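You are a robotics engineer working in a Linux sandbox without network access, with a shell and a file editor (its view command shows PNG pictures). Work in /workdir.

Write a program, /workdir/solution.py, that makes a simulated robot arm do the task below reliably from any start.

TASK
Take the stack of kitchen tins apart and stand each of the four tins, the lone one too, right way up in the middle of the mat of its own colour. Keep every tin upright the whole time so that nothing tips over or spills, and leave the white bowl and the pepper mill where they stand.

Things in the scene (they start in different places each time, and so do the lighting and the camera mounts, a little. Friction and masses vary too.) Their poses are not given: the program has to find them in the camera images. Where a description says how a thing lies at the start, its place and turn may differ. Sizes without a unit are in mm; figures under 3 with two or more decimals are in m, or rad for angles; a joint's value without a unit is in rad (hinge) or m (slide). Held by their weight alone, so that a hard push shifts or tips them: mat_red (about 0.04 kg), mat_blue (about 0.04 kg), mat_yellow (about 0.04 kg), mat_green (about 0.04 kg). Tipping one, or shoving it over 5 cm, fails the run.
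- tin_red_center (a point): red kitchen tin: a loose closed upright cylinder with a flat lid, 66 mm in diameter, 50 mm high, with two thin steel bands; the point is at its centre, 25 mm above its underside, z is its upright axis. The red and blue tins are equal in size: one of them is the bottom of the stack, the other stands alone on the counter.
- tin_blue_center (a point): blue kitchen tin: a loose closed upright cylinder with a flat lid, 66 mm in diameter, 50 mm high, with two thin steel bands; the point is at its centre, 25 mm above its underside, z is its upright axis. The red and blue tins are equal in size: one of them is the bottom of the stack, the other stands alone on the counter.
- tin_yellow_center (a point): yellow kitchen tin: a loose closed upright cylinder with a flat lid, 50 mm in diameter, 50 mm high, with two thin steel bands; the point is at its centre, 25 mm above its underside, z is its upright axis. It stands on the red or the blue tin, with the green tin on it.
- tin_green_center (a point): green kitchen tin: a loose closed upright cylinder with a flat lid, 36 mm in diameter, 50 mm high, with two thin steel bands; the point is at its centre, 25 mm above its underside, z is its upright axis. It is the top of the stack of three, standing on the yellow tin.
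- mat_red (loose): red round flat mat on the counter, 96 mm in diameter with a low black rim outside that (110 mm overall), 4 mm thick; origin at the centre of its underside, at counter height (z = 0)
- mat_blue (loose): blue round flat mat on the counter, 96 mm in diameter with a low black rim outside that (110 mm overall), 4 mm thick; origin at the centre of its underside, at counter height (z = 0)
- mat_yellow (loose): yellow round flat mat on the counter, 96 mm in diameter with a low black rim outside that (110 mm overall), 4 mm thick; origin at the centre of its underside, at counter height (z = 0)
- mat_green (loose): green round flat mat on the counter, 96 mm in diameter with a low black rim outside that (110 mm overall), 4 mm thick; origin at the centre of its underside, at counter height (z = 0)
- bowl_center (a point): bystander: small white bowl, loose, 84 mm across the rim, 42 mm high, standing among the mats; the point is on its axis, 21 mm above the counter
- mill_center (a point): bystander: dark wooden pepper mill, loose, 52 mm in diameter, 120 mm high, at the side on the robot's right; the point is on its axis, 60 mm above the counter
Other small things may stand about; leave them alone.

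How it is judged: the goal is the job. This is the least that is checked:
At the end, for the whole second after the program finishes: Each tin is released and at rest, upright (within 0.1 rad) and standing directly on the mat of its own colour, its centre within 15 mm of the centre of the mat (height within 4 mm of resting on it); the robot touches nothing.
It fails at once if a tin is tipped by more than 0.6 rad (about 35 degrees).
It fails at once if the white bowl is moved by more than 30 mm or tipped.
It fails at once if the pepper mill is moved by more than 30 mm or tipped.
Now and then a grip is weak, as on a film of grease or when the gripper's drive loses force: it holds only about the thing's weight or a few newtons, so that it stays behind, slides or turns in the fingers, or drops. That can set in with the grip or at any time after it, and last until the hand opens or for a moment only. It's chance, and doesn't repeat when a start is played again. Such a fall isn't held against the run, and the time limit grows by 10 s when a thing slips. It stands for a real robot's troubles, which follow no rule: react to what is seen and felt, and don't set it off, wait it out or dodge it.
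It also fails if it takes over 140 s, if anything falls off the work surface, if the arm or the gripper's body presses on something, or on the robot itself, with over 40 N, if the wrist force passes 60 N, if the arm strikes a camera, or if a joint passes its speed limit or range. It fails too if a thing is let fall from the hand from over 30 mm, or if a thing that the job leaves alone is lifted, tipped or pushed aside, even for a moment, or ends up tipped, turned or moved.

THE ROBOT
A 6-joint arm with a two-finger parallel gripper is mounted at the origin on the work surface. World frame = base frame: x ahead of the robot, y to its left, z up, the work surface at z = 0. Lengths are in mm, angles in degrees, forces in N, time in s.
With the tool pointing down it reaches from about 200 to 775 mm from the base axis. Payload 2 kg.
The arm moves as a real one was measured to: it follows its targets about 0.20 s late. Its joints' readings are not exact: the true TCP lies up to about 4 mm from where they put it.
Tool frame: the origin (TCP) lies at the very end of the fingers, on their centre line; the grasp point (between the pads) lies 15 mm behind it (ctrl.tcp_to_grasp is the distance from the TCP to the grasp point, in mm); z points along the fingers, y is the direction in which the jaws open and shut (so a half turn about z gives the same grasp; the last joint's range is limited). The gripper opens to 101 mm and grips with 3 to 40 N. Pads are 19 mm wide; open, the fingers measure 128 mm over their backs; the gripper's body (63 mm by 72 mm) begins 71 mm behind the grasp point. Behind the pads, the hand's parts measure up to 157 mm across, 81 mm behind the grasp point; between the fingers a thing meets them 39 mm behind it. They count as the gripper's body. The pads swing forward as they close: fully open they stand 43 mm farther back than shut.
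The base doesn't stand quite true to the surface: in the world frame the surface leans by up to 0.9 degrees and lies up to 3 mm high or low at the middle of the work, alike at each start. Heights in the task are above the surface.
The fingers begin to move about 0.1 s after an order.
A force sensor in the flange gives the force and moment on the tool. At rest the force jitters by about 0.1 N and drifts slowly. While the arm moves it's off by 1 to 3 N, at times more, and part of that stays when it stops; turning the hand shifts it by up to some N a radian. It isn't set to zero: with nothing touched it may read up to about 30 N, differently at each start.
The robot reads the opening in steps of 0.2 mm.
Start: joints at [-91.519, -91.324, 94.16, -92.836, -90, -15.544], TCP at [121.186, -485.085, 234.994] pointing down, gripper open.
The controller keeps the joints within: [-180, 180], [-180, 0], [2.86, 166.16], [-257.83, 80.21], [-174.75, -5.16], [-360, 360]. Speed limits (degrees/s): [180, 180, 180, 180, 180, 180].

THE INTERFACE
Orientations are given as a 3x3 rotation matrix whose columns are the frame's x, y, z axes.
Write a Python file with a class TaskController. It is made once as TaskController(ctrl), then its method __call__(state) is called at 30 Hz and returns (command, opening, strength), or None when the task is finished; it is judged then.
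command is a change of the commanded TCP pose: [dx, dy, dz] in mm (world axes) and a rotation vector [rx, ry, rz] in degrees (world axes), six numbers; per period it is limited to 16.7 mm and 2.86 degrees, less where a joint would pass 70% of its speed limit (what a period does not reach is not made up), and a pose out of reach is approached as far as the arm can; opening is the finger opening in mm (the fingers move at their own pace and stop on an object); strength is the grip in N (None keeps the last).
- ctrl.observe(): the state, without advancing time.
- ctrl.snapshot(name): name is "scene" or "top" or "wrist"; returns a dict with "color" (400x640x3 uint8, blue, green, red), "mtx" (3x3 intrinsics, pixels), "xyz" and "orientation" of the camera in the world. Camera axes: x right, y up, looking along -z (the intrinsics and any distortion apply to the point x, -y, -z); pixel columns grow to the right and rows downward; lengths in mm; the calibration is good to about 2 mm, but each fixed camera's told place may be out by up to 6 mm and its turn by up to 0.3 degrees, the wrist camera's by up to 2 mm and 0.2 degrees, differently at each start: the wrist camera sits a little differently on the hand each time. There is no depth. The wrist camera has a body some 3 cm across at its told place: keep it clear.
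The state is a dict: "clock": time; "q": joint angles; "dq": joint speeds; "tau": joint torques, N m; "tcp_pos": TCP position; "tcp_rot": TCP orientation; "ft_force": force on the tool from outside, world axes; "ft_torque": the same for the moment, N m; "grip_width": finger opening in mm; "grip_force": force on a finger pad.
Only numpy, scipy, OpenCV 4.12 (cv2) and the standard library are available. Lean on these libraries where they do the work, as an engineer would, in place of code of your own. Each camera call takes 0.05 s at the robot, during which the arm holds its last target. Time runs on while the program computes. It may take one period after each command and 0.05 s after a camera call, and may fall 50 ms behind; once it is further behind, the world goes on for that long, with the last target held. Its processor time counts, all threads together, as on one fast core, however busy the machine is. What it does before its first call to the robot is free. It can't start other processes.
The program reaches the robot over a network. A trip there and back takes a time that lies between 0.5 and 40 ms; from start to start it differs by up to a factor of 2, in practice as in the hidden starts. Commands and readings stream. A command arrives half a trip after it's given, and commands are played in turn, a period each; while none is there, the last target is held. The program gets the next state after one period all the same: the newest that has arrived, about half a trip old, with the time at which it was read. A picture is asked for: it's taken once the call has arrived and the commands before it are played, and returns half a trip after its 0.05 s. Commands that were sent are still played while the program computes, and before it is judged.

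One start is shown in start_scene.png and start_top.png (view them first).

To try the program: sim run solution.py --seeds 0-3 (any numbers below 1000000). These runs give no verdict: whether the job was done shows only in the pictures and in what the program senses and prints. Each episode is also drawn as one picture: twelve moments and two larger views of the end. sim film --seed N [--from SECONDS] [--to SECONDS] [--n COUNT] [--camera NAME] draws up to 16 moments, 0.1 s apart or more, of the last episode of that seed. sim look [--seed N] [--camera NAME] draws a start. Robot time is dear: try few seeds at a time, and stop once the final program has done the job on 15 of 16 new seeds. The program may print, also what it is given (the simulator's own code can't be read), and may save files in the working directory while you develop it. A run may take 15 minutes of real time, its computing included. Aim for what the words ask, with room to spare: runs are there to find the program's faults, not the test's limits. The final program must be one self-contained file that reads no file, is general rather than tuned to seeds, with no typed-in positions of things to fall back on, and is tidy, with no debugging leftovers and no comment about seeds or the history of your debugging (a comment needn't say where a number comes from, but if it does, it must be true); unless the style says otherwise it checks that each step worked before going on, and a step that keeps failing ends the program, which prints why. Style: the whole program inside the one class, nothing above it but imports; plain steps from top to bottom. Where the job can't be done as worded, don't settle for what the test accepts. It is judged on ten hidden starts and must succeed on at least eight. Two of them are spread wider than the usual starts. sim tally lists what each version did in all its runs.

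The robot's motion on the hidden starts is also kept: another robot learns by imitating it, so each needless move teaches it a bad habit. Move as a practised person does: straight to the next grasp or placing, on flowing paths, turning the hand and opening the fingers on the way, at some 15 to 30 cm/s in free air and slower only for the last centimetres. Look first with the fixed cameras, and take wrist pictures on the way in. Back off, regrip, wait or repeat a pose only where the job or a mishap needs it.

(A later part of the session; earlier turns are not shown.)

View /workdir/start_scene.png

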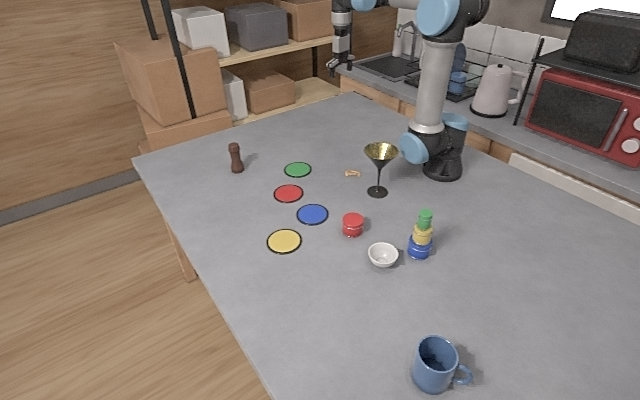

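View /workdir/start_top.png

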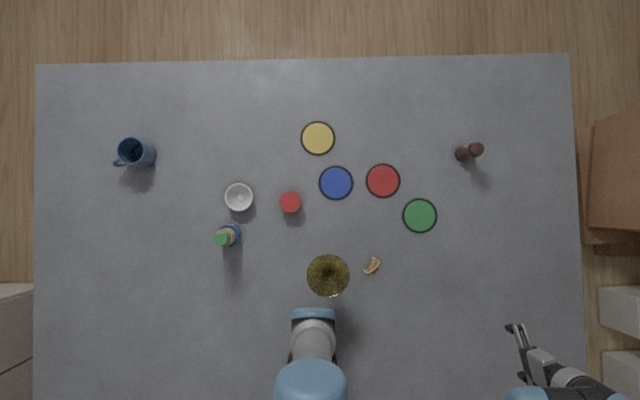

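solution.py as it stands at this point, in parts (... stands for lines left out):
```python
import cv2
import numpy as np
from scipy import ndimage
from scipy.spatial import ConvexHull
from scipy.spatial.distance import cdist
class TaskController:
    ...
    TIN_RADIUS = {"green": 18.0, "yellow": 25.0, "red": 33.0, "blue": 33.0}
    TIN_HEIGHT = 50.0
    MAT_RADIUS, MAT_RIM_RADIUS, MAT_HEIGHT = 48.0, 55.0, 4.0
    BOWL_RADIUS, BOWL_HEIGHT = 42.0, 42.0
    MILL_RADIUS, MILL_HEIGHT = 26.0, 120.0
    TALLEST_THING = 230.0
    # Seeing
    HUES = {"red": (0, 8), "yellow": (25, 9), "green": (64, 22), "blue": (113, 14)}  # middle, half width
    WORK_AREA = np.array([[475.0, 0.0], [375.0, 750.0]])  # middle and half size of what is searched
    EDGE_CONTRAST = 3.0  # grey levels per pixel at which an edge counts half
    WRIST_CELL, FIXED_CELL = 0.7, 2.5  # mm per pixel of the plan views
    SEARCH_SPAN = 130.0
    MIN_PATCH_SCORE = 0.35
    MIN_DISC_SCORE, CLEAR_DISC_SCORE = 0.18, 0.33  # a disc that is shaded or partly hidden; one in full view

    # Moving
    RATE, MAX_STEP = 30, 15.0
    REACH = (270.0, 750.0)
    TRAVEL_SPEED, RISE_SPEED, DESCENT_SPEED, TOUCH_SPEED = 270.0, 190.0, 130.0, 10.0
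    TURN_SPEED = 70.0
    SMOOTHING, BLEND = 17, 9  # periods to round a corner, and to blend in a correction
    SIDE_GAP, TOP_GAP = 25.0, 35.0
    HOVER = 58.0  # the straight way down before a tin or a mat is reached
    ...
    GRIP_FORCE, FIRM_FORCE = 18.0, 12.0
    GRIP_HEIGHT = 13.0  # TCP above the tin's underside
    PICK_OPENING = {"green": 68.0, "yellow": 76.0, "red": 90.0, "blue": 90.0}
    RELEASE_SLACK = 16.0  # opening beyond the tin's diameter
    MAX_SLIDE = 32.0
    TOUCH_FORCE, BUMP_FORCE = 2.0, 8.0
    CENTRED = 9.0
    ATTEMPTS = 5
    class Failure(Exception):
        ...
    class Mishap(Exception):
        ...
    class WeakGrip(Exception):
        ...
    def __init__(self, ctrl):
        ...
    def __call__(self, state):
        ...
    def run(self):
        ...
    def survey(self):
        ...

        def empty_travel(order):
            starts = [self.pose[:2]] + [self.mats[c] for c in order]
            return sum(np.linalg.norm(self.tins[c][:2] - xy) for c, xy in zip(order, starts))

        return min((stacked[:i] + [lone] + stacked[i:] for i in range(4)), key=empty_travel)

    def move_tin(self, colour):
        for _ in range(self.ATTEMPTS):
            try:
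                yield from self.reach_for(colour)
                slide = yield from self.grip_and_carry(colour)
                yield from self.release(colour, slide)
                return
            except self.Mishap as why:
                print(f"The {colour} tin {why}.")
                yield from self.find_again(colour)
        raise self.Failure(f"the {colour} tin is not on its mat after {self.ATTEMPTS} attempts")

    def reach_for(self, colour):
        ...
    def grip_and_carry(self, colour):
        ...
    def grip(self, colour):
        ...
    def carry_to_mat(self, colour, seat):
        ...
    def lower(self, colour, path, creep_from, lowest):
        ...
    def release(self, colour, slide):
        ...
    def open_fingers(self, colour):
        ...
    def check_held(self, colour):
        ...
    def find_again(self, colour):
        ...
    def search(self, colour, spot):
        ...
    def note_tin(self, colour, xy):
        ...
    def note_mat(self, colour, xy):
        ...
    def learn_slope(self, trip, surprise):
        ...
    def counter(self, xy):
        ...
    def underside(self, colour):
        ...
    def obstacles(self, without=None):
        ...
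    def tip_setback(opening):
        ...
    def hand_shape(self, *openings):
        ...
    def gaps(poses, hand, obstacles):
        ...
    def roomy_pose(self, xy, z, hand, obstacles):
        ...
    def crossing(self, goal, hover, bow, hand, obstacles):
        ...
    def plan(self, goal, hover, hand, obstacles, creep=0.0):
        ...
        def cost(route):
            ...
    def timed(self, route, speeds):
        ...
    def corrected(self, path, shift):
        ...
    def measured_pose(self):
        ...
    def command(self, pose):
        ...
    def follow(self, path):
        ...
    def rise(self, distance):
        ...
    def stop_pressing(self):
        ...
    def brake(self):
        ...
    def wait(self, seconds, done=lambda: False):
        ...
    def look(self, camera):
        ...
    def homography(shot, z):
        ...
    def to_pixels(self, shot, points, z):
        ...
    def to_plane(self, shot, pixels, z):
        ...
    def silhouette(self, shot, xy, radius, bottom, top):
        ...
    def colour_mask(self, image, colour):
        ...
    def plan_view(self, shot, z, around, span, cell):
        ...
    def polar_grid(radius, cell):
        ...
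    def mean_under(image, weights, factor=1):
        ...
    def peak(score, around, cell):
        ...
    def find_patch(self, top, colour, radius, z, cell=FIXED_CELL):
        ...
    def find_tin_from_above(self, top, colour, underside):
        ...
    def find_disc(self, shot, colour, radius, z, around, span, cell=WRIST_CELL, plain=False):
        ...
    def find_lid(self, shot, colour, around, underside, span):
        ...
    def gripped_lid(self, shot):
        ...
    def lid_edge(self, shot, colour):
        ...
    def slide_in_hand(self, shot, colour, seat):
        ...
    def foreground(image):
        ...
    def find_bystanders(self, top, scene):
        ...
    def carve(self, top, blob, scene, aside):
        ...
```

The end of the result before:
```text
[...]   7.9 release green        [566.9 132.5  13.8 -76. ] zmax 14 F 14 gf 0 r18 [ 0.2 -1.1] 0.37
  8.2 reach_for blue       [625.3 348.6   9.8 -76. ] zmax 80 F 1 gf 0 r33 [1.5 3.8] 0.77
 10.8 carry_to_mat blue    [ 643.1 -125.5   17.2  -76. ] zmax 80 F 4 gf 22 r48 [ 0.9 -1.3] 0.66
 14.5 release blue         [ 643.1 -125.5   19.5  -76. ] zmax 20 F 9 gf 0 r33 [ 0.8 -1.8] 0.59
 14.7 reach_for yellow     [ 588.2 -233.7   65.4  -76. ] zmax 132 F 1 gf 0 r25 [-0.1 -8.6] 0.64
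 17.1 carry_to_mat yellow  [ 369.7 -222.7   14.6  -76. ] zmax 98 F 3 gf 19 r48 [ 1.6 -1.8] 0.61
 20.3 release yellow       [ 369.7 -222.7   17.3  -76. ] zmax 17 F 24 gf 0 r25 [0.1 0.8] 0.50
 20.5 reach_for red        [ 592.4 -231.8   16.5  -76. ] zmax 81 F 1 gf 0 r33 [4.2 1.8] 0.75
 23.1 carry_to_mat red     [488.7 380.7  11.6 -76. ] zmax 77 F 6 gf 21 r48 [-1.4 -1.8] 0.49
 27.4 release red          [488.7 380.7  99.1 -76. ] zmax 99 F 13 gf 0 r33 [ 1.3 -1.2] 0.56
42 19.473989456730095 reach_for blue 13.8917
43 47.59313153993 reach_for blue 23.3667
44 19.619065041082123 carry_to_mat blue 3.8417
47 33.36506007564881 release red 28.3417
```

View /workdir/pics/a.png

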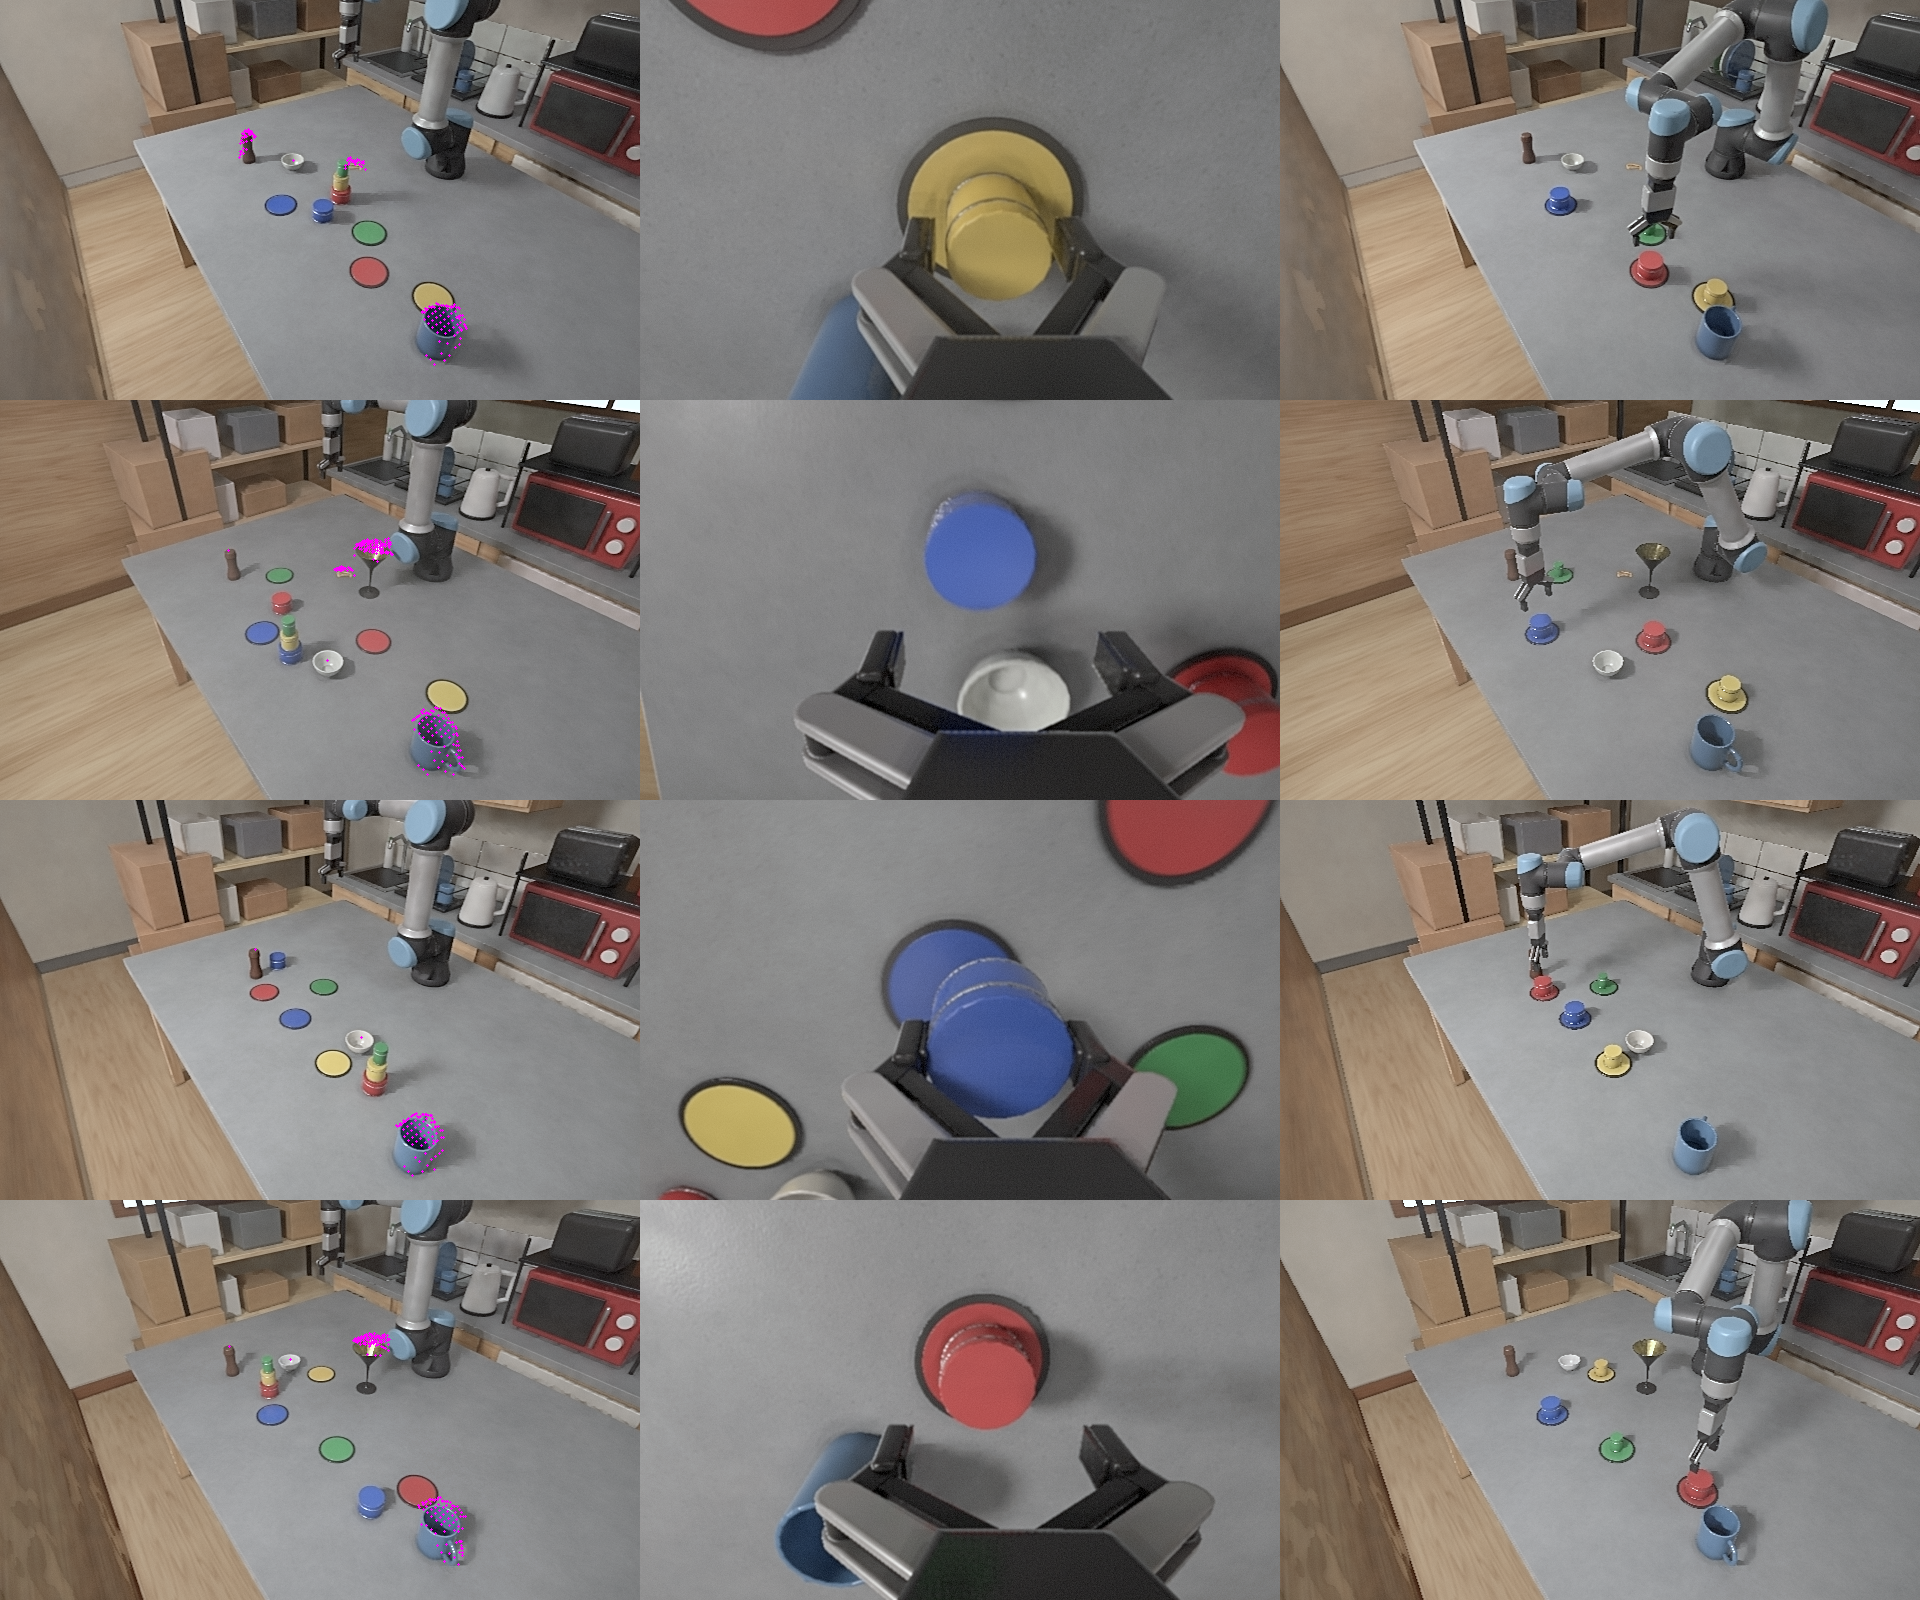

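```bash
cd /workdir; python3 - <<'E'
exec(open('ed.py').read())
rep('''                yield from self.find_again(colour)
''','''            yield from self.find_again(colour)
            if np.linalg.norm(self.tins[colour][:2] - self.mats[colour]) < self.CENTRED / 2:
                return
''')
rep("0.18, 0.33","0.18, 0.3")
rep('''    def move_tin(self, colour):
''','''    def move_tin(self, colour):
        """Puts one tin on its mat; after a mishap, finds it and starts over."""
''')
save()
E
cat solution.py; awk 'length>120' solution.py
```

```text
import cv2
import numpy as np
from scipy import ndimage
from scipy.spatial import ConvexHull
from scipy.spatial.distance import cdist


class TaskController:
    """Unstacks the kitchen tins and stands each on the mat of its own colour.

    The hand always points down, so a pose is (x, y, z, yaw). The steps are
    generators that yield one command per period. Units: mm, degrees, N, s.
    """

    # The things
    TIN_RADIUS = {"green": 18.0, "yellow": 25.0, "red": 33.0, "blue": 33.0}
    TIN_HEIGHT = 50.0
    MAT_RADIUS, MAT_RIM_RADIUS, MAT_HEIGHT = 48.0, 55.0, 4.0
    BOWL_RADIUS, BOWL_HEIGHT = 42.0, 42.0
    MILL_RADIUS, MILL_HEIGHT = 26.0, 120.0
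    TALLEST_THING = 230.0

    # Seeing
    HUES = {"red": (0, 8), "yellow": (25, 9), "green": (64, 22), "blue": (113, 14)}  # middle, half width
    WORK_AREA = np.array([[475.0, 0.0], [375.0, 750.0]])  # middle and half size of what is searched
    EDGE_CONTRAST = 3.0  # grey levels per pixel at which an edge counts half
    WRIST_CELL, FIXED_CELL = 0.7, 2.5  # mm per pixel of the plan views
    SEARCH_SPAN = 130.0
    MIN_PATCH_SCORE = 0.35
    MIN_DISC_SCORE, CLEAR_DISC_SCORE = 0.18, 0.3  # a disc that is shaded or partly hidden; one in full view

    # Moving
    RATE, MAX_STEP = 30, 15.0
    REACH = (270.0, 750.0)
    TRAVEL_SPEED, RISE_SPEED, DESCENT_SPEED, TOUCH_SPEED = 270.0, 190.0, 130.0, 10.0
    TURN_SPEED = 70.0
    SMOOTHING, BLEND = 17, 9  # periods to round a corner, and to blend in a correction
    SIDE_GAP, TOP_GAP = 25.0, 35.0
    HOVER = 58.0  # the straight way down before a tin or a mat is reached

    # Gripping
    GRIP_FORCE, FIRM_FORCE = 18.0, 12.0
    GRIP_HEIGHT = 13.0  # TCP above the tin's underside
    PICK_OPENING = {"green": 68.0, "yellow": 76.0, "red": 90.0, "blue": 90.0}
    RELEASE_SLACK = 16.0  # opening beyond the tin's diameter
    MAX_SLIDE = 32.0
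    TOUCH_FORCE, BUMP_FORCE = 2.0, 8.0
    CENTRED = 9.0
    ATTEMPTS = 5

    class Failure(Exception):
        """The job cannot go on."""

    class Mishap(Exception):
        """A step went wrong, and the tin has to be found and picked again."""

    class WeakGrip(Exception):
        """The grip gave way while the tin still stood in its place."""

    def __init__(self, ctrl):
        self.ctrl = ctrl
        self.tins = {}  # colour -> x, y and height of the underside above the counter
        self.mats = {}  # colour -> x, y
        self.bystanders = np.empty((0, 4))  # upright columns: x, y, radius, top
        self.slope = np.zeros(2)  # lean of the counter
        self.slope_cov = np.eye(2) * 0.01 ** 2
        self.seen_close = set()
        self.aligned = False
        self.state = self.pose = self.opening = self.tcp_in_camera = None
        self.step = np.zeros(4)
        self.steps = self.run()

    def __call__(self, state):
        self.state = state
        return next(self.steps, None)

    # ------------------------------------------------------------------ the job

    def run(self):
        self.pose = self.measured_pose()
        self.opening = self.state["grip_width"]
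        try:
            for colour in self.survey():
                yield from self.move_tin(colour)
            yield from self.rise(self.TIN_HEIGHT + self.TOP_GAP)
            print("Done: every tin stands on its mat.")
        except self.Failure as why:
            print(f"Stopped: {why}.")

    def survey(self):
        """Finds everything with the fixed cameras; returns the order for the tins."""
        top, scene = self.look("top"), self.look("scene")
        for colour in self.HUES:
            self.mats[colour], score = self.find_patch(top, colour, self.MAT_RADIUS, self.MAT_HEIGHT)
            if score < self.MIN_PATCH_SCORE:
                raise self.Failure(f"the {colour} mat is not to be seen")

        stack, score = self.find_tin_from_above(top, "green", 2 * self.TIN_HEIGHT)
        lids = {c: self.find_tin_from_above(top, c, 0) for c in ("red", "blue")}
        foot = self.silhouette(scene, stack, self.TIN_RADIUS["red"], 0, self.TIN_HEIGHT)
        in_stack = {c: self.colour_mask(scene["color"], c)[foot].sum() / (foot.sum() + 1) for c in lids}
        bottom, lone = sorted(lids, key=lambda c: lids[c][1] - 0.5 * in_stack[c])
        if min(score, lids[lone][1]) < self.MIN_PATCH_SCORE:
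            raise self.Failure("the stack or the lone tin is not to be seen")
        stacked = ["green", "yellow", bottom]
        for level, colour in enumerate(reversed(stacked)):
            self.tins[colour] = np.r_[stack, level * self.TIN_HEIGHT]
        self.tins[lone] = np.r_[lids[lone][0], 0.0]
        self.bystanders = self.find_bystanders(top, scene)

        def empty_travel(order):
            starts = [self.pose[:2]] + [self.mats[c] for c in order]
            return sum(np.linalg.norm(self.tins[c][:2] - xy) for c, xy in zip(order, starts))

        return min((stacked[:i] + [lone] + stacked[i:] for i in range(4)), key=empty_travel)

    def move_tin(self, colour):
        """Puts one tin on its mat; after a mishap, finds it and starts over."""
        for _ in range(self.ATTEMPTS):
            try:
                yield from self.reach_for(colour)
                slide = yield from self.grip_and_carry(colour)
                yield from self.release(colour, slide)
                return
            except self.Mishap as why:
                print(f"The {colour} tin {why}.")
            yield from self.find_again(colour)
            if np.linalg.norm(self.tins[colour][:2] - self.mats[colour]) < self.CENTRED / 2:
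                return
        raise self.Failure(f"the {colour} tin is not on its mat after {self.ATTEMPTS} attempts")

    def reach_for(self, colour):
        """Brings the open fingers round the tin, aimed by a wrist picture on the way in."""
        xy, underside = self.tins[colour][:2].copy(), self.underside(colour)
        opening = self.PICK_OPENING[colour]
        hand = self.hand_shape(opening, 2 * self.TIN_RADIUS[colour])
        goal = self.roomy_pose(xy, underside + self.GRIP_HEIGHT, hand, self.obstacles(colour))
        hover = underside + self.TIN_HEIGHT + self.HOVER - self.tip_setback(opening)
        path, leave, arrive = self.plan(goal, hover, self.hand_shape(self.opening, opening), self.obstacles())

        yield from self.follow(path[:leave])
        self.opening = opening
        yield from self.follow(path[leave:arrive])
        seen, score = self.find_lid(self.look("wrist"), colour, xy, underside, 30)
        if score < self.CLEAR_DISC_SCORE:
            raise self.Mishap("is not where it was expected")
        self.note_tin(colour, seen)

        free_force = self.state["ft_force"][2]
        for pose in self.corrected(path[arrive:], np.r_[seen - xy, 0, 0]):
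            if self.state["ft_force"][2] - free_force > self.BUMP_FORCE:
                yield self.stop_pressing()
                yield from self.rise(self.TOP_GAP)
                raise self.Mishap("could not be reached, as the hand met something")
            yield self.command(pose)

    def grip_and_carry(self, colour):
        """Takes the tin to its mat, with a fresh grip if the first gives way before the tin is up."""
        grasp = self.pose
        for _ in range(self.ATTEMPTS):
            try:
                seat = yield from self.grip(colour)
                return (yield from self.carry_to_mat(colour, seat))
            except self.WeakGrip:
                print(f"The grip on the {colour} tin is weak: gripping again.")
                self.opening = 2 * self.TIN_RADIUS[colour] + self.RELEASE_SLACK
                yield from self.follow(self.corrected([self.pose], grasp - self.pose))
                yield from self.open_fingers(colour)
        raise self.Failure(f"the grip on the {colour} tin stays weak")

    def grip(self, colour):
        """Closes on the tin; returns where the edge of its lid sits in the hand."""
        radius = self.TIN_RADIUS[colour]
        self.opening = 2 * radius - 15
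        firm = yield from self.wait(0.8, lambda: self.state["grip_force"] > self.FIRM_FORCE)
        if abs(self.state["grip_width"] - 2 * radius) > 4:
            raise self.Mishap("was not gripped squarely")
        if not firm:
            raise self.WeakGrip
        shot = self.look("wrist")
        self.tcp_in_camera = shot["orientation"].T @ (self.state["tcp_pos"] - shot["xyz"])
        edge = self.lid_edge(shot, colour)
        return edge if abs(edge - radius) < 7 else radius

    def carry_to_mat(self, colour, seat):
        """Carries the tin over and lowers it until it touches; returns how far it slid in the fingers."""
        radius, mat, grasp = self.TIN_RADIUS[colour], self.mats[colour].copy(), self.pose[:3]
        trip = mat - self.tins[colour][:2]
        touch = grasp[2] - self.tins[colour][2] + self.MAT_HEIGHT + self.slope @ trip
        doubt = 4 + 2 * np.sqrt(trip @ self.slope_cov @ trip)
        lowest = touch - doubt - 4
        hand = np.vstack([self.hand_shape(2 * radius, 2 * radius + self.RELEASE_SLACK),
                          [0, 0, radius, -self.GRIP_HEIGHT]])
        obstacles = self.obstacles(colour)
        goal = self.roomy_pose(mat, touch, hand, obstacles) + [0, 0, doubt, 0]
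        path, _, arrive = self.plan(goal, goal[2] + self.HOVER, hand, obstacles,
                                    creep=goal[2] - lowest + self.MAX_SLIDE)

        for pose in path[:arrive]:
            still_standing = np.linalg.norm(self.state["tcp_pos"] - grasp) < 1.2
            if still_standing and self.state["grip_force"] < self.FIRM_FORCE:
                raise self.WeakGrip
            self.check_held(colour)
            yield self.command(pose)

        shot = self.look("wrist")
        seen, score = self.find_disc(shot, colour, self.MAT_RADIUS, self.counter(mat) + self.MAT_HEIGHT, mat, 20)
        if score >= self.MIN_DISC_SCORE:
            self.note_mat(colour, seen)
        slide = self.slide_in_hand(shot, colour, seat)
        if slide:
            print(f"The {colour} tin slid about {slide:.0f} mm in the fingers.")

        shift = np.r_[self.mats[colour] - mat, min(1.5 * slide, self.MAX_SLIDE), 0]
        felt = yield from self.lower(colour, self.corrected(path[arrive:], shift), goal[2] + shift[2], lowest)
        surprise = self.state["tcp_pos"][2] - touch
        if not felt:
            print(f"The {colour} tin is down at its mat, but no touch was felt.")
        elif not slide and abs(surprise) < doubt:
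            self.learn_slope(trip, surprise)
        return slide

    def lower(self, colour, path, creep_from, lowest):
        """Follows a path down until the tin touches; returns whether it was felt to."""
        forces = [self.state["ft_force"][2]] * 12
        for pose in path[path[:, 2] > lowest]:
            self.check_held(colour)
            forces.append(self.state["ft_force"][2])
            creeping = self.state["tcp_pos"][2] < creep_from - 1
            if forces[-1] - np.median(forces[-12:-2]) > (self.TOUCH_FORCE if creeping else self.BUMP_FORCE):
                return True
            yield self.command(pose)
        return False

    def release(self, colour, slide):
        """Lets go, and checks that the tin stands in the middle of its mat."""
        mat, underside = self.mats[colour], self.state["tcp_pos"][2] - self.GRIP_HEIGHT - slide
        yield self.stop_pressing()
        yield from self.open_fingers(colour)
        self.tins[colour] = np.r_[mat, self.MAT_HEIGHT]
        seen, score = self.find_lid(self.look("wrist"), colour, mat, underside, 25)
        if score < self.MIN_DISC_SCORE or np.linalg.norm(seen - mat) > self.CENTRED:
            raise self.Mishap("is not seen in the middle of its mat")

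    def open_fingers(self, colour):
        self.opening = 2 * self.TIN_RADIUS[colour] + self.RELEASE_SLACK
        if not (yield from self.wait(1.5, lambda: self.state["grip_width"] > self.opening - 8)):
            raise self.Failure("the gripper does not open")

    def check_held(self, colour):
        if self.state["grip_width"] < 2 * self.TIN_RADIUS[colour] - 6:
            raise self.Mishap("slipped out of the fingers")

    def find_again(self, colour):
        """Stops and looks for the tin: from where the hand is, or else from above where it seems to be."""
        spot = self.state["tcp_pos"][:2].copy()
        self.opening = self.PICK_OPENING[colour]
        yield from self.brake()
        yield from self.wait(0.4)
        self.pose = self.measured_pose()
        if self.search(colour, spot):
            return
        seen, score = self.find_tin_from_above(self.look("top"), colour, 0)
        if score > self.MIN_PATCH_SCORE and np.linalg.norm(seen - spot) < 2 * self.SEARCH_SPAN:
            spot = seen
        view = np.r_[spot, self.tins[colour][2] + 2.5 * self.TIN_HEIGHT, self.pose[3]]
        obstacles = np.vstack([self.obstacles(), [*spot, 2 * self.SEARCH_SPAN, self.TIN_HEIGHT]])
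        yield from self.follow(self.plan(view, view[2], self.hand_shape(self.opening), obstacles)[0])
        if not self.search(colour, spot):
            raise self.Failure(f"the {colour} tin is not to be seen standing upright")

    def search(self, colour, spot):
        """Looks round a spot for the tin, on the counter, a mat or another tin, and notes its place."""
        shot = self.look("wrist")
        supports = [(spot, 0.0, self.SEARCH_SPAN)]
        supports += [(tin[:2], tin[2] + self.TIN_HEIGHT, self.TIN_RADIUS[other])
                     for other, tin in self.tins.items() if other != colour]
        finds = [(*self.find_lid(shot, colour, xy, self.counter(xy) + level, span), level)
                 for xy, level, span in supports]
        seen, score, level = max(finds, key=lambda find: find[1])
        if score < self.CLEAR_DISC_SCORE:
            return False
        if cdist([seen], list(self.mats.values())).min() < self.MAT_RIM_RADIUS:
            level = max(level, self.MAT_HEIGHT)
        self.tins[colour] = np.r_[seen, level]
        return True

    # ------------------------------------------------------- what is known so far

    def note_tin(self, colour, xy):
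        """Notes where the wrist camera saw a tin, and with it those underneath."""
        before = self.tins[colour][:2].copy()
        for other, tin in self.tins.items():
            if np.linalg.norm(tin[:2] - before) < 1:
                tin[:2] = xy
                self.seen_close.add(other)

    def note_mat(self, colour, xy):
        """Notes where the wrist camera saw a mat. The first one gives the top camera's offset for all things."""
        if not self.aligned:
            offset = xy - self.mats[colour]
            far_tins = [tin for c, tin in self.tins.items() if c not in self.seen_close]
            for place in (*far_tins, *self.mats.values(), *self.bystanders):
                place[:2] += offset
            self.aligned = True
        self.mats[colour] = xy

    def learn_slope(self, trip, surprise):
        """Kalman update of the counter's lean from the height at which a tin touched down."""
< truncated lines 310-367 >
...[0] = max(heights[0], self.pose[2], self.GRIP_HEIGHT + self.MAT_HEIGHT + self.TOP_GAP)
        heights[-1] = max(heights[-1], hover)
        corners = np.sort(ConvexHull(np.r_[np.c_[share, heights], [[0, -1], [1, -1]]]).vertices)[:-2]
        poses[:, 2] = np.interp(share, share[corners], heights[corners])
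        return poses

    def plan(self, goal, hover, hand, obstacles, creep=0.0):
        """One flowing path up, across and down, with the periods at which the hand is up and is over the goal."""
        def cost(route):
            radii = np.linalg.norm(route[:, :2], axis=1)
            beyond_reach = np.abs(radii - np.clip(radii, *self.REACH)).max()
            return np.linalg.norm(np.diff(route[:, :3], axis=0), axis=1).sum() + route[:, 2].max() + 10 * beyond_reach

        route = min((np.vstack([self.pose, self.crossing(goal, hover, bow, hand, obstacles),
                                goal, goal - [0, 0, creep, 0]])
                     for bow in (0, 0.1, -0.1, 0.2, -0.2)), key=cost)
        speeds = np.full(len(route) - 1, self.TRAVEL_SPEED)
        speeds[[0, -2, -1]] = self.RISE_SPEED, self.DESCENT_SPEED, self.TOUCH_SPEED
        path, periods = self.timed(route, speeds)
        return path, periods[1], periods[-3] + 6

    def timed(self, route, speeds):
        """A pose for each period along the waypoints, corners rounded, and the period of each waypoint."""
        legs = np.diff(route, axis=0)
        seconds = np.maximum(np.linalg.norm(legs[:, :3], axis=1) / speeds, np.abs(legs[:, 3]) / self.TURN_SPEED)
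        half = self.SMOOTHING // 2
        periods = half - 1 + np.r_[0, np.cumsum(seconds * self.RATE + 1e-6)]
        ticks = np.arange(np.ceil(periods[-1]) + half + 1)
        path = np.column_stack([np.interp(ticks, periods, axis) for axis in route.T])
        window = np.hanning(self.SMOOTHING + 2)[1:-1]
        return ndimage.convolve1d(path, window / window.sum(), axis=0, mode="nearest"), periods.astype(int)

    def corrected(self, path, shift):
        """The rest of a path with a shift blended in."""
        path = np.pad(path, ((0, max(self.BLEND - len(path), 0)), (0, 0)), mode="edge")
        share = np.minimum(np.arange(1, len(path) + 1) / self.BLEND, 1)
        return path + np.outer(share ** 2 * (3 - 2 * share), shift)

    # ------------------------------------------------------------------- moving

    def measured_pose(self):
        rot = self.state["tcp_rot"]
        yaw = np.degrees(np.arctan2(rot[1, 0], rot[0, 0]))
        if self.pose is not None:
            yaw += 360 * round((self.pose[3] - yaw) / 360)
        return np.r_[self.state["tcp_pos"], yaw]

    def command(self, pose):
        self.step, self.pose = pose - self.pose, pose
        return np.r_[self.step[:3], 0, 0, self.step[3]], self.opening, self.GRIP_FORCE

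    def follow(self, path):
        for pose in path:
            yield self.command(pose)

    def rise(self, distance):
        route = np.array([self.pose, self.pose + [0, 0, distance, 0]])
        yield from self.follow(self.timed(route, self.RISE_SPEED)[0])

    def stop_pressing(self):
        """The command that takes the target, which runs ahead of the arm, back to the height reached."""
        back = min(self.state["tcp_pos"][2] + 0.5 - self.pose[2], self.MAX_STEP)
        return self.command(self.pose + [0, 0, back, 0])

    def brake(self):
        """Comes to a halt without going any lower."""
        step = self.step
        if step[2] < 0:
            step = step * [1, 1, 0, 1]
            yield self.stop_pressing()
        yield from self.follow(self.pose + np.outer(np.cumsum(np.linspace(0.8, 0, 5)), step))

    def wait(self, seconds, done=lambda: False):
        """Holds still until done, or for so long; returns whether done."""
        for _ in range(round(seconds * self.RATE)):
            yield self.command(self.pose)
            if done():
                return True
        return False

    # ------------------------------------------------------------------- seeing

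    def look(self, camera):
        """A snapshot, white-balanced on its greyish parts, which are mostly the counter."""
        shot = self.ctrl.snapshot(camera)
        sample = shot["color"][::8, ::8].reshape(-1, 3)
        saturation = np.ptp(sample, axis=1) / (sample.max(axis=1) + 1.0)
        grey = sample[saturation <= saturation.min() + 0.15].mean(axis=0) + 1
        return dict(shot, color=cv2.transform(shot["color"], np.diag(grey.mean() / grey)))

    @staticmethod
    def homography(shot, z):
        """Maps (x, y) on the level plane at height z to pixels."""
        camera = shot["mtx"] @ np.diag([1, -1, -1]) @ shot["orientation"].T
        return np.c_[camera[:, :2], camera @ ([0, 0, z] - shot["xyz"])]

    def to_pixels(self, shot, points, z):
        return cv2.perspectiveTransform(np.array([points], float), self.homography(shot, z))[0]

    def to_plane(self, shot, pixels, z):
        return cv2.perspectiveTransform(np.array([pixels], float), np.linalg.inv(self.homography(shot, z)))[0]

    def silhouette(self, shot, xy, radius, bottom, top):
        """Mask of an upright cylinder."""
        angles = np.linspace(0, 2 * np.pi, 24, endpoint=False)
        ring = xy + radius * np.c_[np.cos(angles), np.sin(angles)]
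        pixels = np.vstack([self.to_pixels(shot, ring, z) for z in (bottom, top)])
        mask = np.zeros(shot["color"].shape[:2], np.uint8)
        return cv2.fillConvexPoly(mask, cv2.convexHull(np.int32(pixels.round())), 1) > 0

    def colour_mask(self, image, colour):
        hue, saturation, value = cv2.split(cv2.cvtColor(image, cv2.COLOR_BGR2HSV))
        if colour == "white":
            return np.float32((saturation < 45) & (value > 70))
        middle, width = self.HUES[colour]
        off_hue = np.abs((np.int16(hue) - middle + 90) % 180 - 90)
        return np.float32((off_hue <= width) & (saturation > 38) & (value > 35))

    def plan_view(self, shot, z, around, span, cell):
        """The picture redrawn on the level plane at height z, centred on a place, cell mm to the pixel."""
        half = np.int32(np.broadcast_to(span, 2) / cell)
        x, y = around - half * cell
        to_picture = self.homography(shot, z) @ [[cell, 0, x], [0, cell, y], [0, 0, 1]]
        view = cv2.warpPerspective(shot["color"], to_picture, (2 * half + 1).tolist(),
                                   flags=cv2.INTER_LINEAR | cv2.WARP_INVERSE_MAP)
        return cv2.GaussianBlur(view, (0, 0), 1.0)

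    @staticmethod
    def polar_grid(radius, cell):
        half = int(radius / cell)
        v, u = np.mgrid[-half:half + 1, -half:half + 1] * cell
        return np.hypot(u, v), np.arctan2(v, u)

    @staticmethod
    def mean_under(image, weights, factor=1):
        return cv2.matchTemplate(image, np.float32(factor * weights / weights.sum()), cv2.TM_CCORR)

    @staticmethod
    def peak(score, around, cell):
        """Place and value of the maximum of a score map that is centred on a place."""
        _, best, _, (column, row) = cv2.minMaxLoc(score)
        near = np.s_[max(row - 3, 0):row + 4, max(column - 3, 0):column + 4]
        index = np.add(ndimage.center_of_mass(np.maximum(score[near] - best + 0.1, 0)), [s.start for s in near])
        return around + (index - np.array(score.shape) // 2)[::-1] * cell, best

    def find_patch(self, top, colour, radius, z, cell=FIXED_CELL):
        """Centre and score (up to 1) of a round patch of colour at height z, anywhere in the work area."""
        around, span = self.WORK_AREA
        view = self.plan_view(top, z, around, span, cell)
        value = cv2.cvtColor(view, cv2.COLOR_BGR2HSV)[..., 2]
        coloured = self.colour_mask(view, colour) * np.float32(np.minimum(value / (0.8 * value.mean()), 1))
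        distance, _ = self.polar_grid(radius + 16, cell)
        score = (self.mean_under(coloured, distance ** 2 * (distance < radius))
                 - self.mean_under(coloured, np.abs(distance - radius - 10) < 6))
        return self.peak(score, around, cell)

    def find_tin_from_above(self, top, colour, underside):
        """Centre and score of a tin's lid in the top picture, with the mat of its colour blacked out."""
        mat = self.silhouette(top, self.mats[colour], self.MAT_RIM_RADIUS, 0, self.MAT_HEIGHT)
        without_mat = dict(top, color=top["color"] * ~mat[..., None])
        return self.find_patch(without_mat, colour, self.TIN_RADIUS[colour], underside + self.TIN_HEIGHT)

    def find_disc(self, shot, colour, radius, z, around, span, cell=WRIST_CELL, plain=False):
        """Centre and score (up to 1) of a level disc at height z, up to span from a place.

        A disc scores by its colour and the edge along its rim, so it is also found when partly
        hidden or seen against its own colour. A plain disc loses by the edges within it.
        """
        view = self.plan_view(shot, z, around, span + radius + 3 * cell, cell)
        coloured = self.colour_mask(view, colour)
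        dx, dy = (cv2.Sobel(view, cv2.CV_32F, *order, scale=1 / 8) for order in ((1, 0), (0, 1)))
        xx, yy, xy = (cv2.transform(product, np.ones((1, 3))) for product in (dx * dx, dy * dy, dx * dy))
        weight = cv2.dilate(coloured, np.ones((5, 5))) / (xx + yy + self.EDGE_CONTRAST ** 2)

        distance, angle = self.polar_grid(radius + 3 * cell, cell)
        ring, face = np.exp(-((distance - radius) / cell) ** 2), distance < radius - 4 * cell
        rim = (self.mean_under(weight * (xx - yy), ring, np.cos(2 * angle))
               + self.mean_under(weight * 2 * xy, ring, np.sin(2 * angle)))
        score = rim * self.mean_under(coloured, face) ** 2
        if plain:
            score -= 0.5 * self.mean_under(weight * (xx + yy), face)
        return self.peak(score, around, cell)

    def find_lid(self, shot, colour, around, underside, span):
        return self.find_disc(shot, colour, self.TIN_RADIUS[colour], underside + self.TIN_HEIGHT,
                              around, span, plain=True)

    def gripped_lid(self, shot):
        """Where the middle of a well gripped tin's lid is when a wrist picture is taken."""
        return shot["xyz"] + shot["orientation"] @ self.tcp_in_camera + [0, 0, self.TIN_HEIGHT - self.GRIP_HEIGHT]

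    def lid_edge(self, shot, colour):
        """How far beyond the hand's axis the held tin's lid seems to reach, seen from the wrist camera."""
        lid = self.gripped_lid(shot)
        away = (lid - shot["xyz"])[:2]
        reach = np.arange(-10, self.TIN_RADIUS[colour] + 10, 0.25)
        pixels = self.to_pixels(shot, lid[:2] + np.outer(reach, away / np.linalg.norm(away)), lid[2])
        mask = self.colour_mask(cv2.blur(shot["color"], (9, 3)), colour)
        coloured = ndimage.map_coordinates(mask, pixels.T[::-1], order=1) > 0.5
        return reach[coloured].max(initial=reach[0])

    def slide_in_hand(self, shot, colour, seat):
        """How far the tin has slid down: the lower the lid, the nearer to the camera its edge seems."""
        sight = self.gripped_lid(shot) - shot["xyz"]
        edge = self.lid_edge(shot, colour)
        slide = -sight[2] * (seat - edge) / (np.linalg.norm(sight[:2]) + edge)
        return slide if slide > 2 else 0.0

    @staticmethod
    def foreground(image):
        """Mask of what differs from the bare counter in tint, or is too dark to be a shadow."""
        smooth = cv2.GaussianBlur(image, (5, 5), 0)
        vivid = cv2.cvtColor(smooth, cv2.COLOR_BGR2HSV)[..., 1] > 45
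        bare = smooth.copy()
        bare[vivid] = np.median(smooth[~vivid], axis=0)
        bare = cv2.resize(cv2.medianBlur(bare[::4, ::4].copy(), 21), image.shape[1::-1])
        ratio = np.log((smooth + np.float32(8)) / (bare + np.float32(8))).transpose(2, 0, 1).copy()
        mask = (np.ptp(ratio, axis=0) > 0.09) | (ratio.mean(axis=0) < -0.9)
        return ndimage.binary_opening(mask, np.ones((3, 3)))

    def find_bystanders(self, top, scene):
        """The bowl, the mill and whatever else stands about, as upright columns."""
        bowl, score = self.find_disc(top, "white", self.BOWL_RADIUS, self.BOWL_HEIGHT, *self.WORK_AREA, self.FIXED_CELL)
        if score < self.MIN_DISC_SCORE:
            raise self.Failure("the white bowl is not to be seen")
        columns = [[*bowl, self.BOWL_RADIUS, self.BOWL_HEIGHT]]

        above, aside = self.foreground(top["color"]), self.foreground(scene["color"])
        above &= ~self.silhouette(top, bowl, self.BOWL_RADIUS + 8, 0, self.BOWL_HEIGHT)
        for colour, mat in self.mats.items():
            tin = self.tins[colour]
            above &= ~self.silhouette(top, tin[:2], self.TIN_RADIUS[colour] + 16, tin[2], tin[2] + self.TIN_HEIGHT)
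            above &= ~self.silhouette(top, mat, self.MAT_RIM_RADIUS + 5, 0, self.MAT_HEIGHT)
            aside &= ~(self.silhouette(scene, mat, self.MAT_RIM_RADIUS + 5, 0, self.MAT_HEIGHT)
                       & ndimage.binary_dilation(self.colour_mask(scene["color"], colour), iterations=2))
        aside = ndimage.binary_dilation(aside, iterations=2)

        count, labels, stats, centres = cv2.connectedComponentsWithStats(np.uint8(above))
        for label in range(1, count):
            xy = self.to_plane(top, [centres[label]], self.MILL_HEIGHT / 2)[0]
            in_work_area = xy[0] > 200 and np.linalg.norm(xy) < self.REACH[1] + 150
            if not in_work_area or not 30 < stats[label, cv2.CC_STAT_AREA] < 5000:
                continue
            blob = labels == label
            mill = self.silhouette(top, xy, self.MILL_RADIUS, 0, self.MILL_HEIGHT)
            dark = top["color"][blob].mean() < 0.9 * top["color"].mean()
            if dark and xy[1] < 0 and (blob & mill).sum() > 0.45 * (blob | mill).sum():
                columns.append([*xy, self.MILL_RADIUS + 4, self.MILL_HEIGHT])
            else:
                columns.extend(self.carve(top, blob, scene, aside))
        return np.array(columns)

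    def carve(self, top, blob, scene, aside):
        """Columns over the space that a blob of the top picture can fill, given the scene picture's mask."""
        pixels = 2 * np.argwhere(blob[::2, ::2])[:, ::-1]
        heights = np.arange(0, self.TALLEST_THING + 1, 10)
        layers = [self.to_plane(top, pixels, z) for z in heights]
        filled = [ndimage.map_coordinates(aside, self.to_pixels(scene, layer, z).T[::-1], order=0, cval=1)
                  for layer, z in zip(layers, heights)]
        if np.mean(filled, axis=1).max() < 0.2:  # unseen from the side, so it may be of any height
            filled = np.ones_like(filled)
        shares = np.mean(filled, axis=1)
        runs, _ = ndimage.label(shares >= 0.5 * shares.max())
        highest = np.flatnonzero(runs == runs[shares >= 0.9 * shares.max()][-1])[-1]
        tops = {}
        for i in range(highest + 1):
            tops.update({tuple(xy): heights[i] for xy in 12 * np.round(layers[i][filled[i]] / 12)})
        return [[*xy, 4, z] for xy, z in tops.items()]
```

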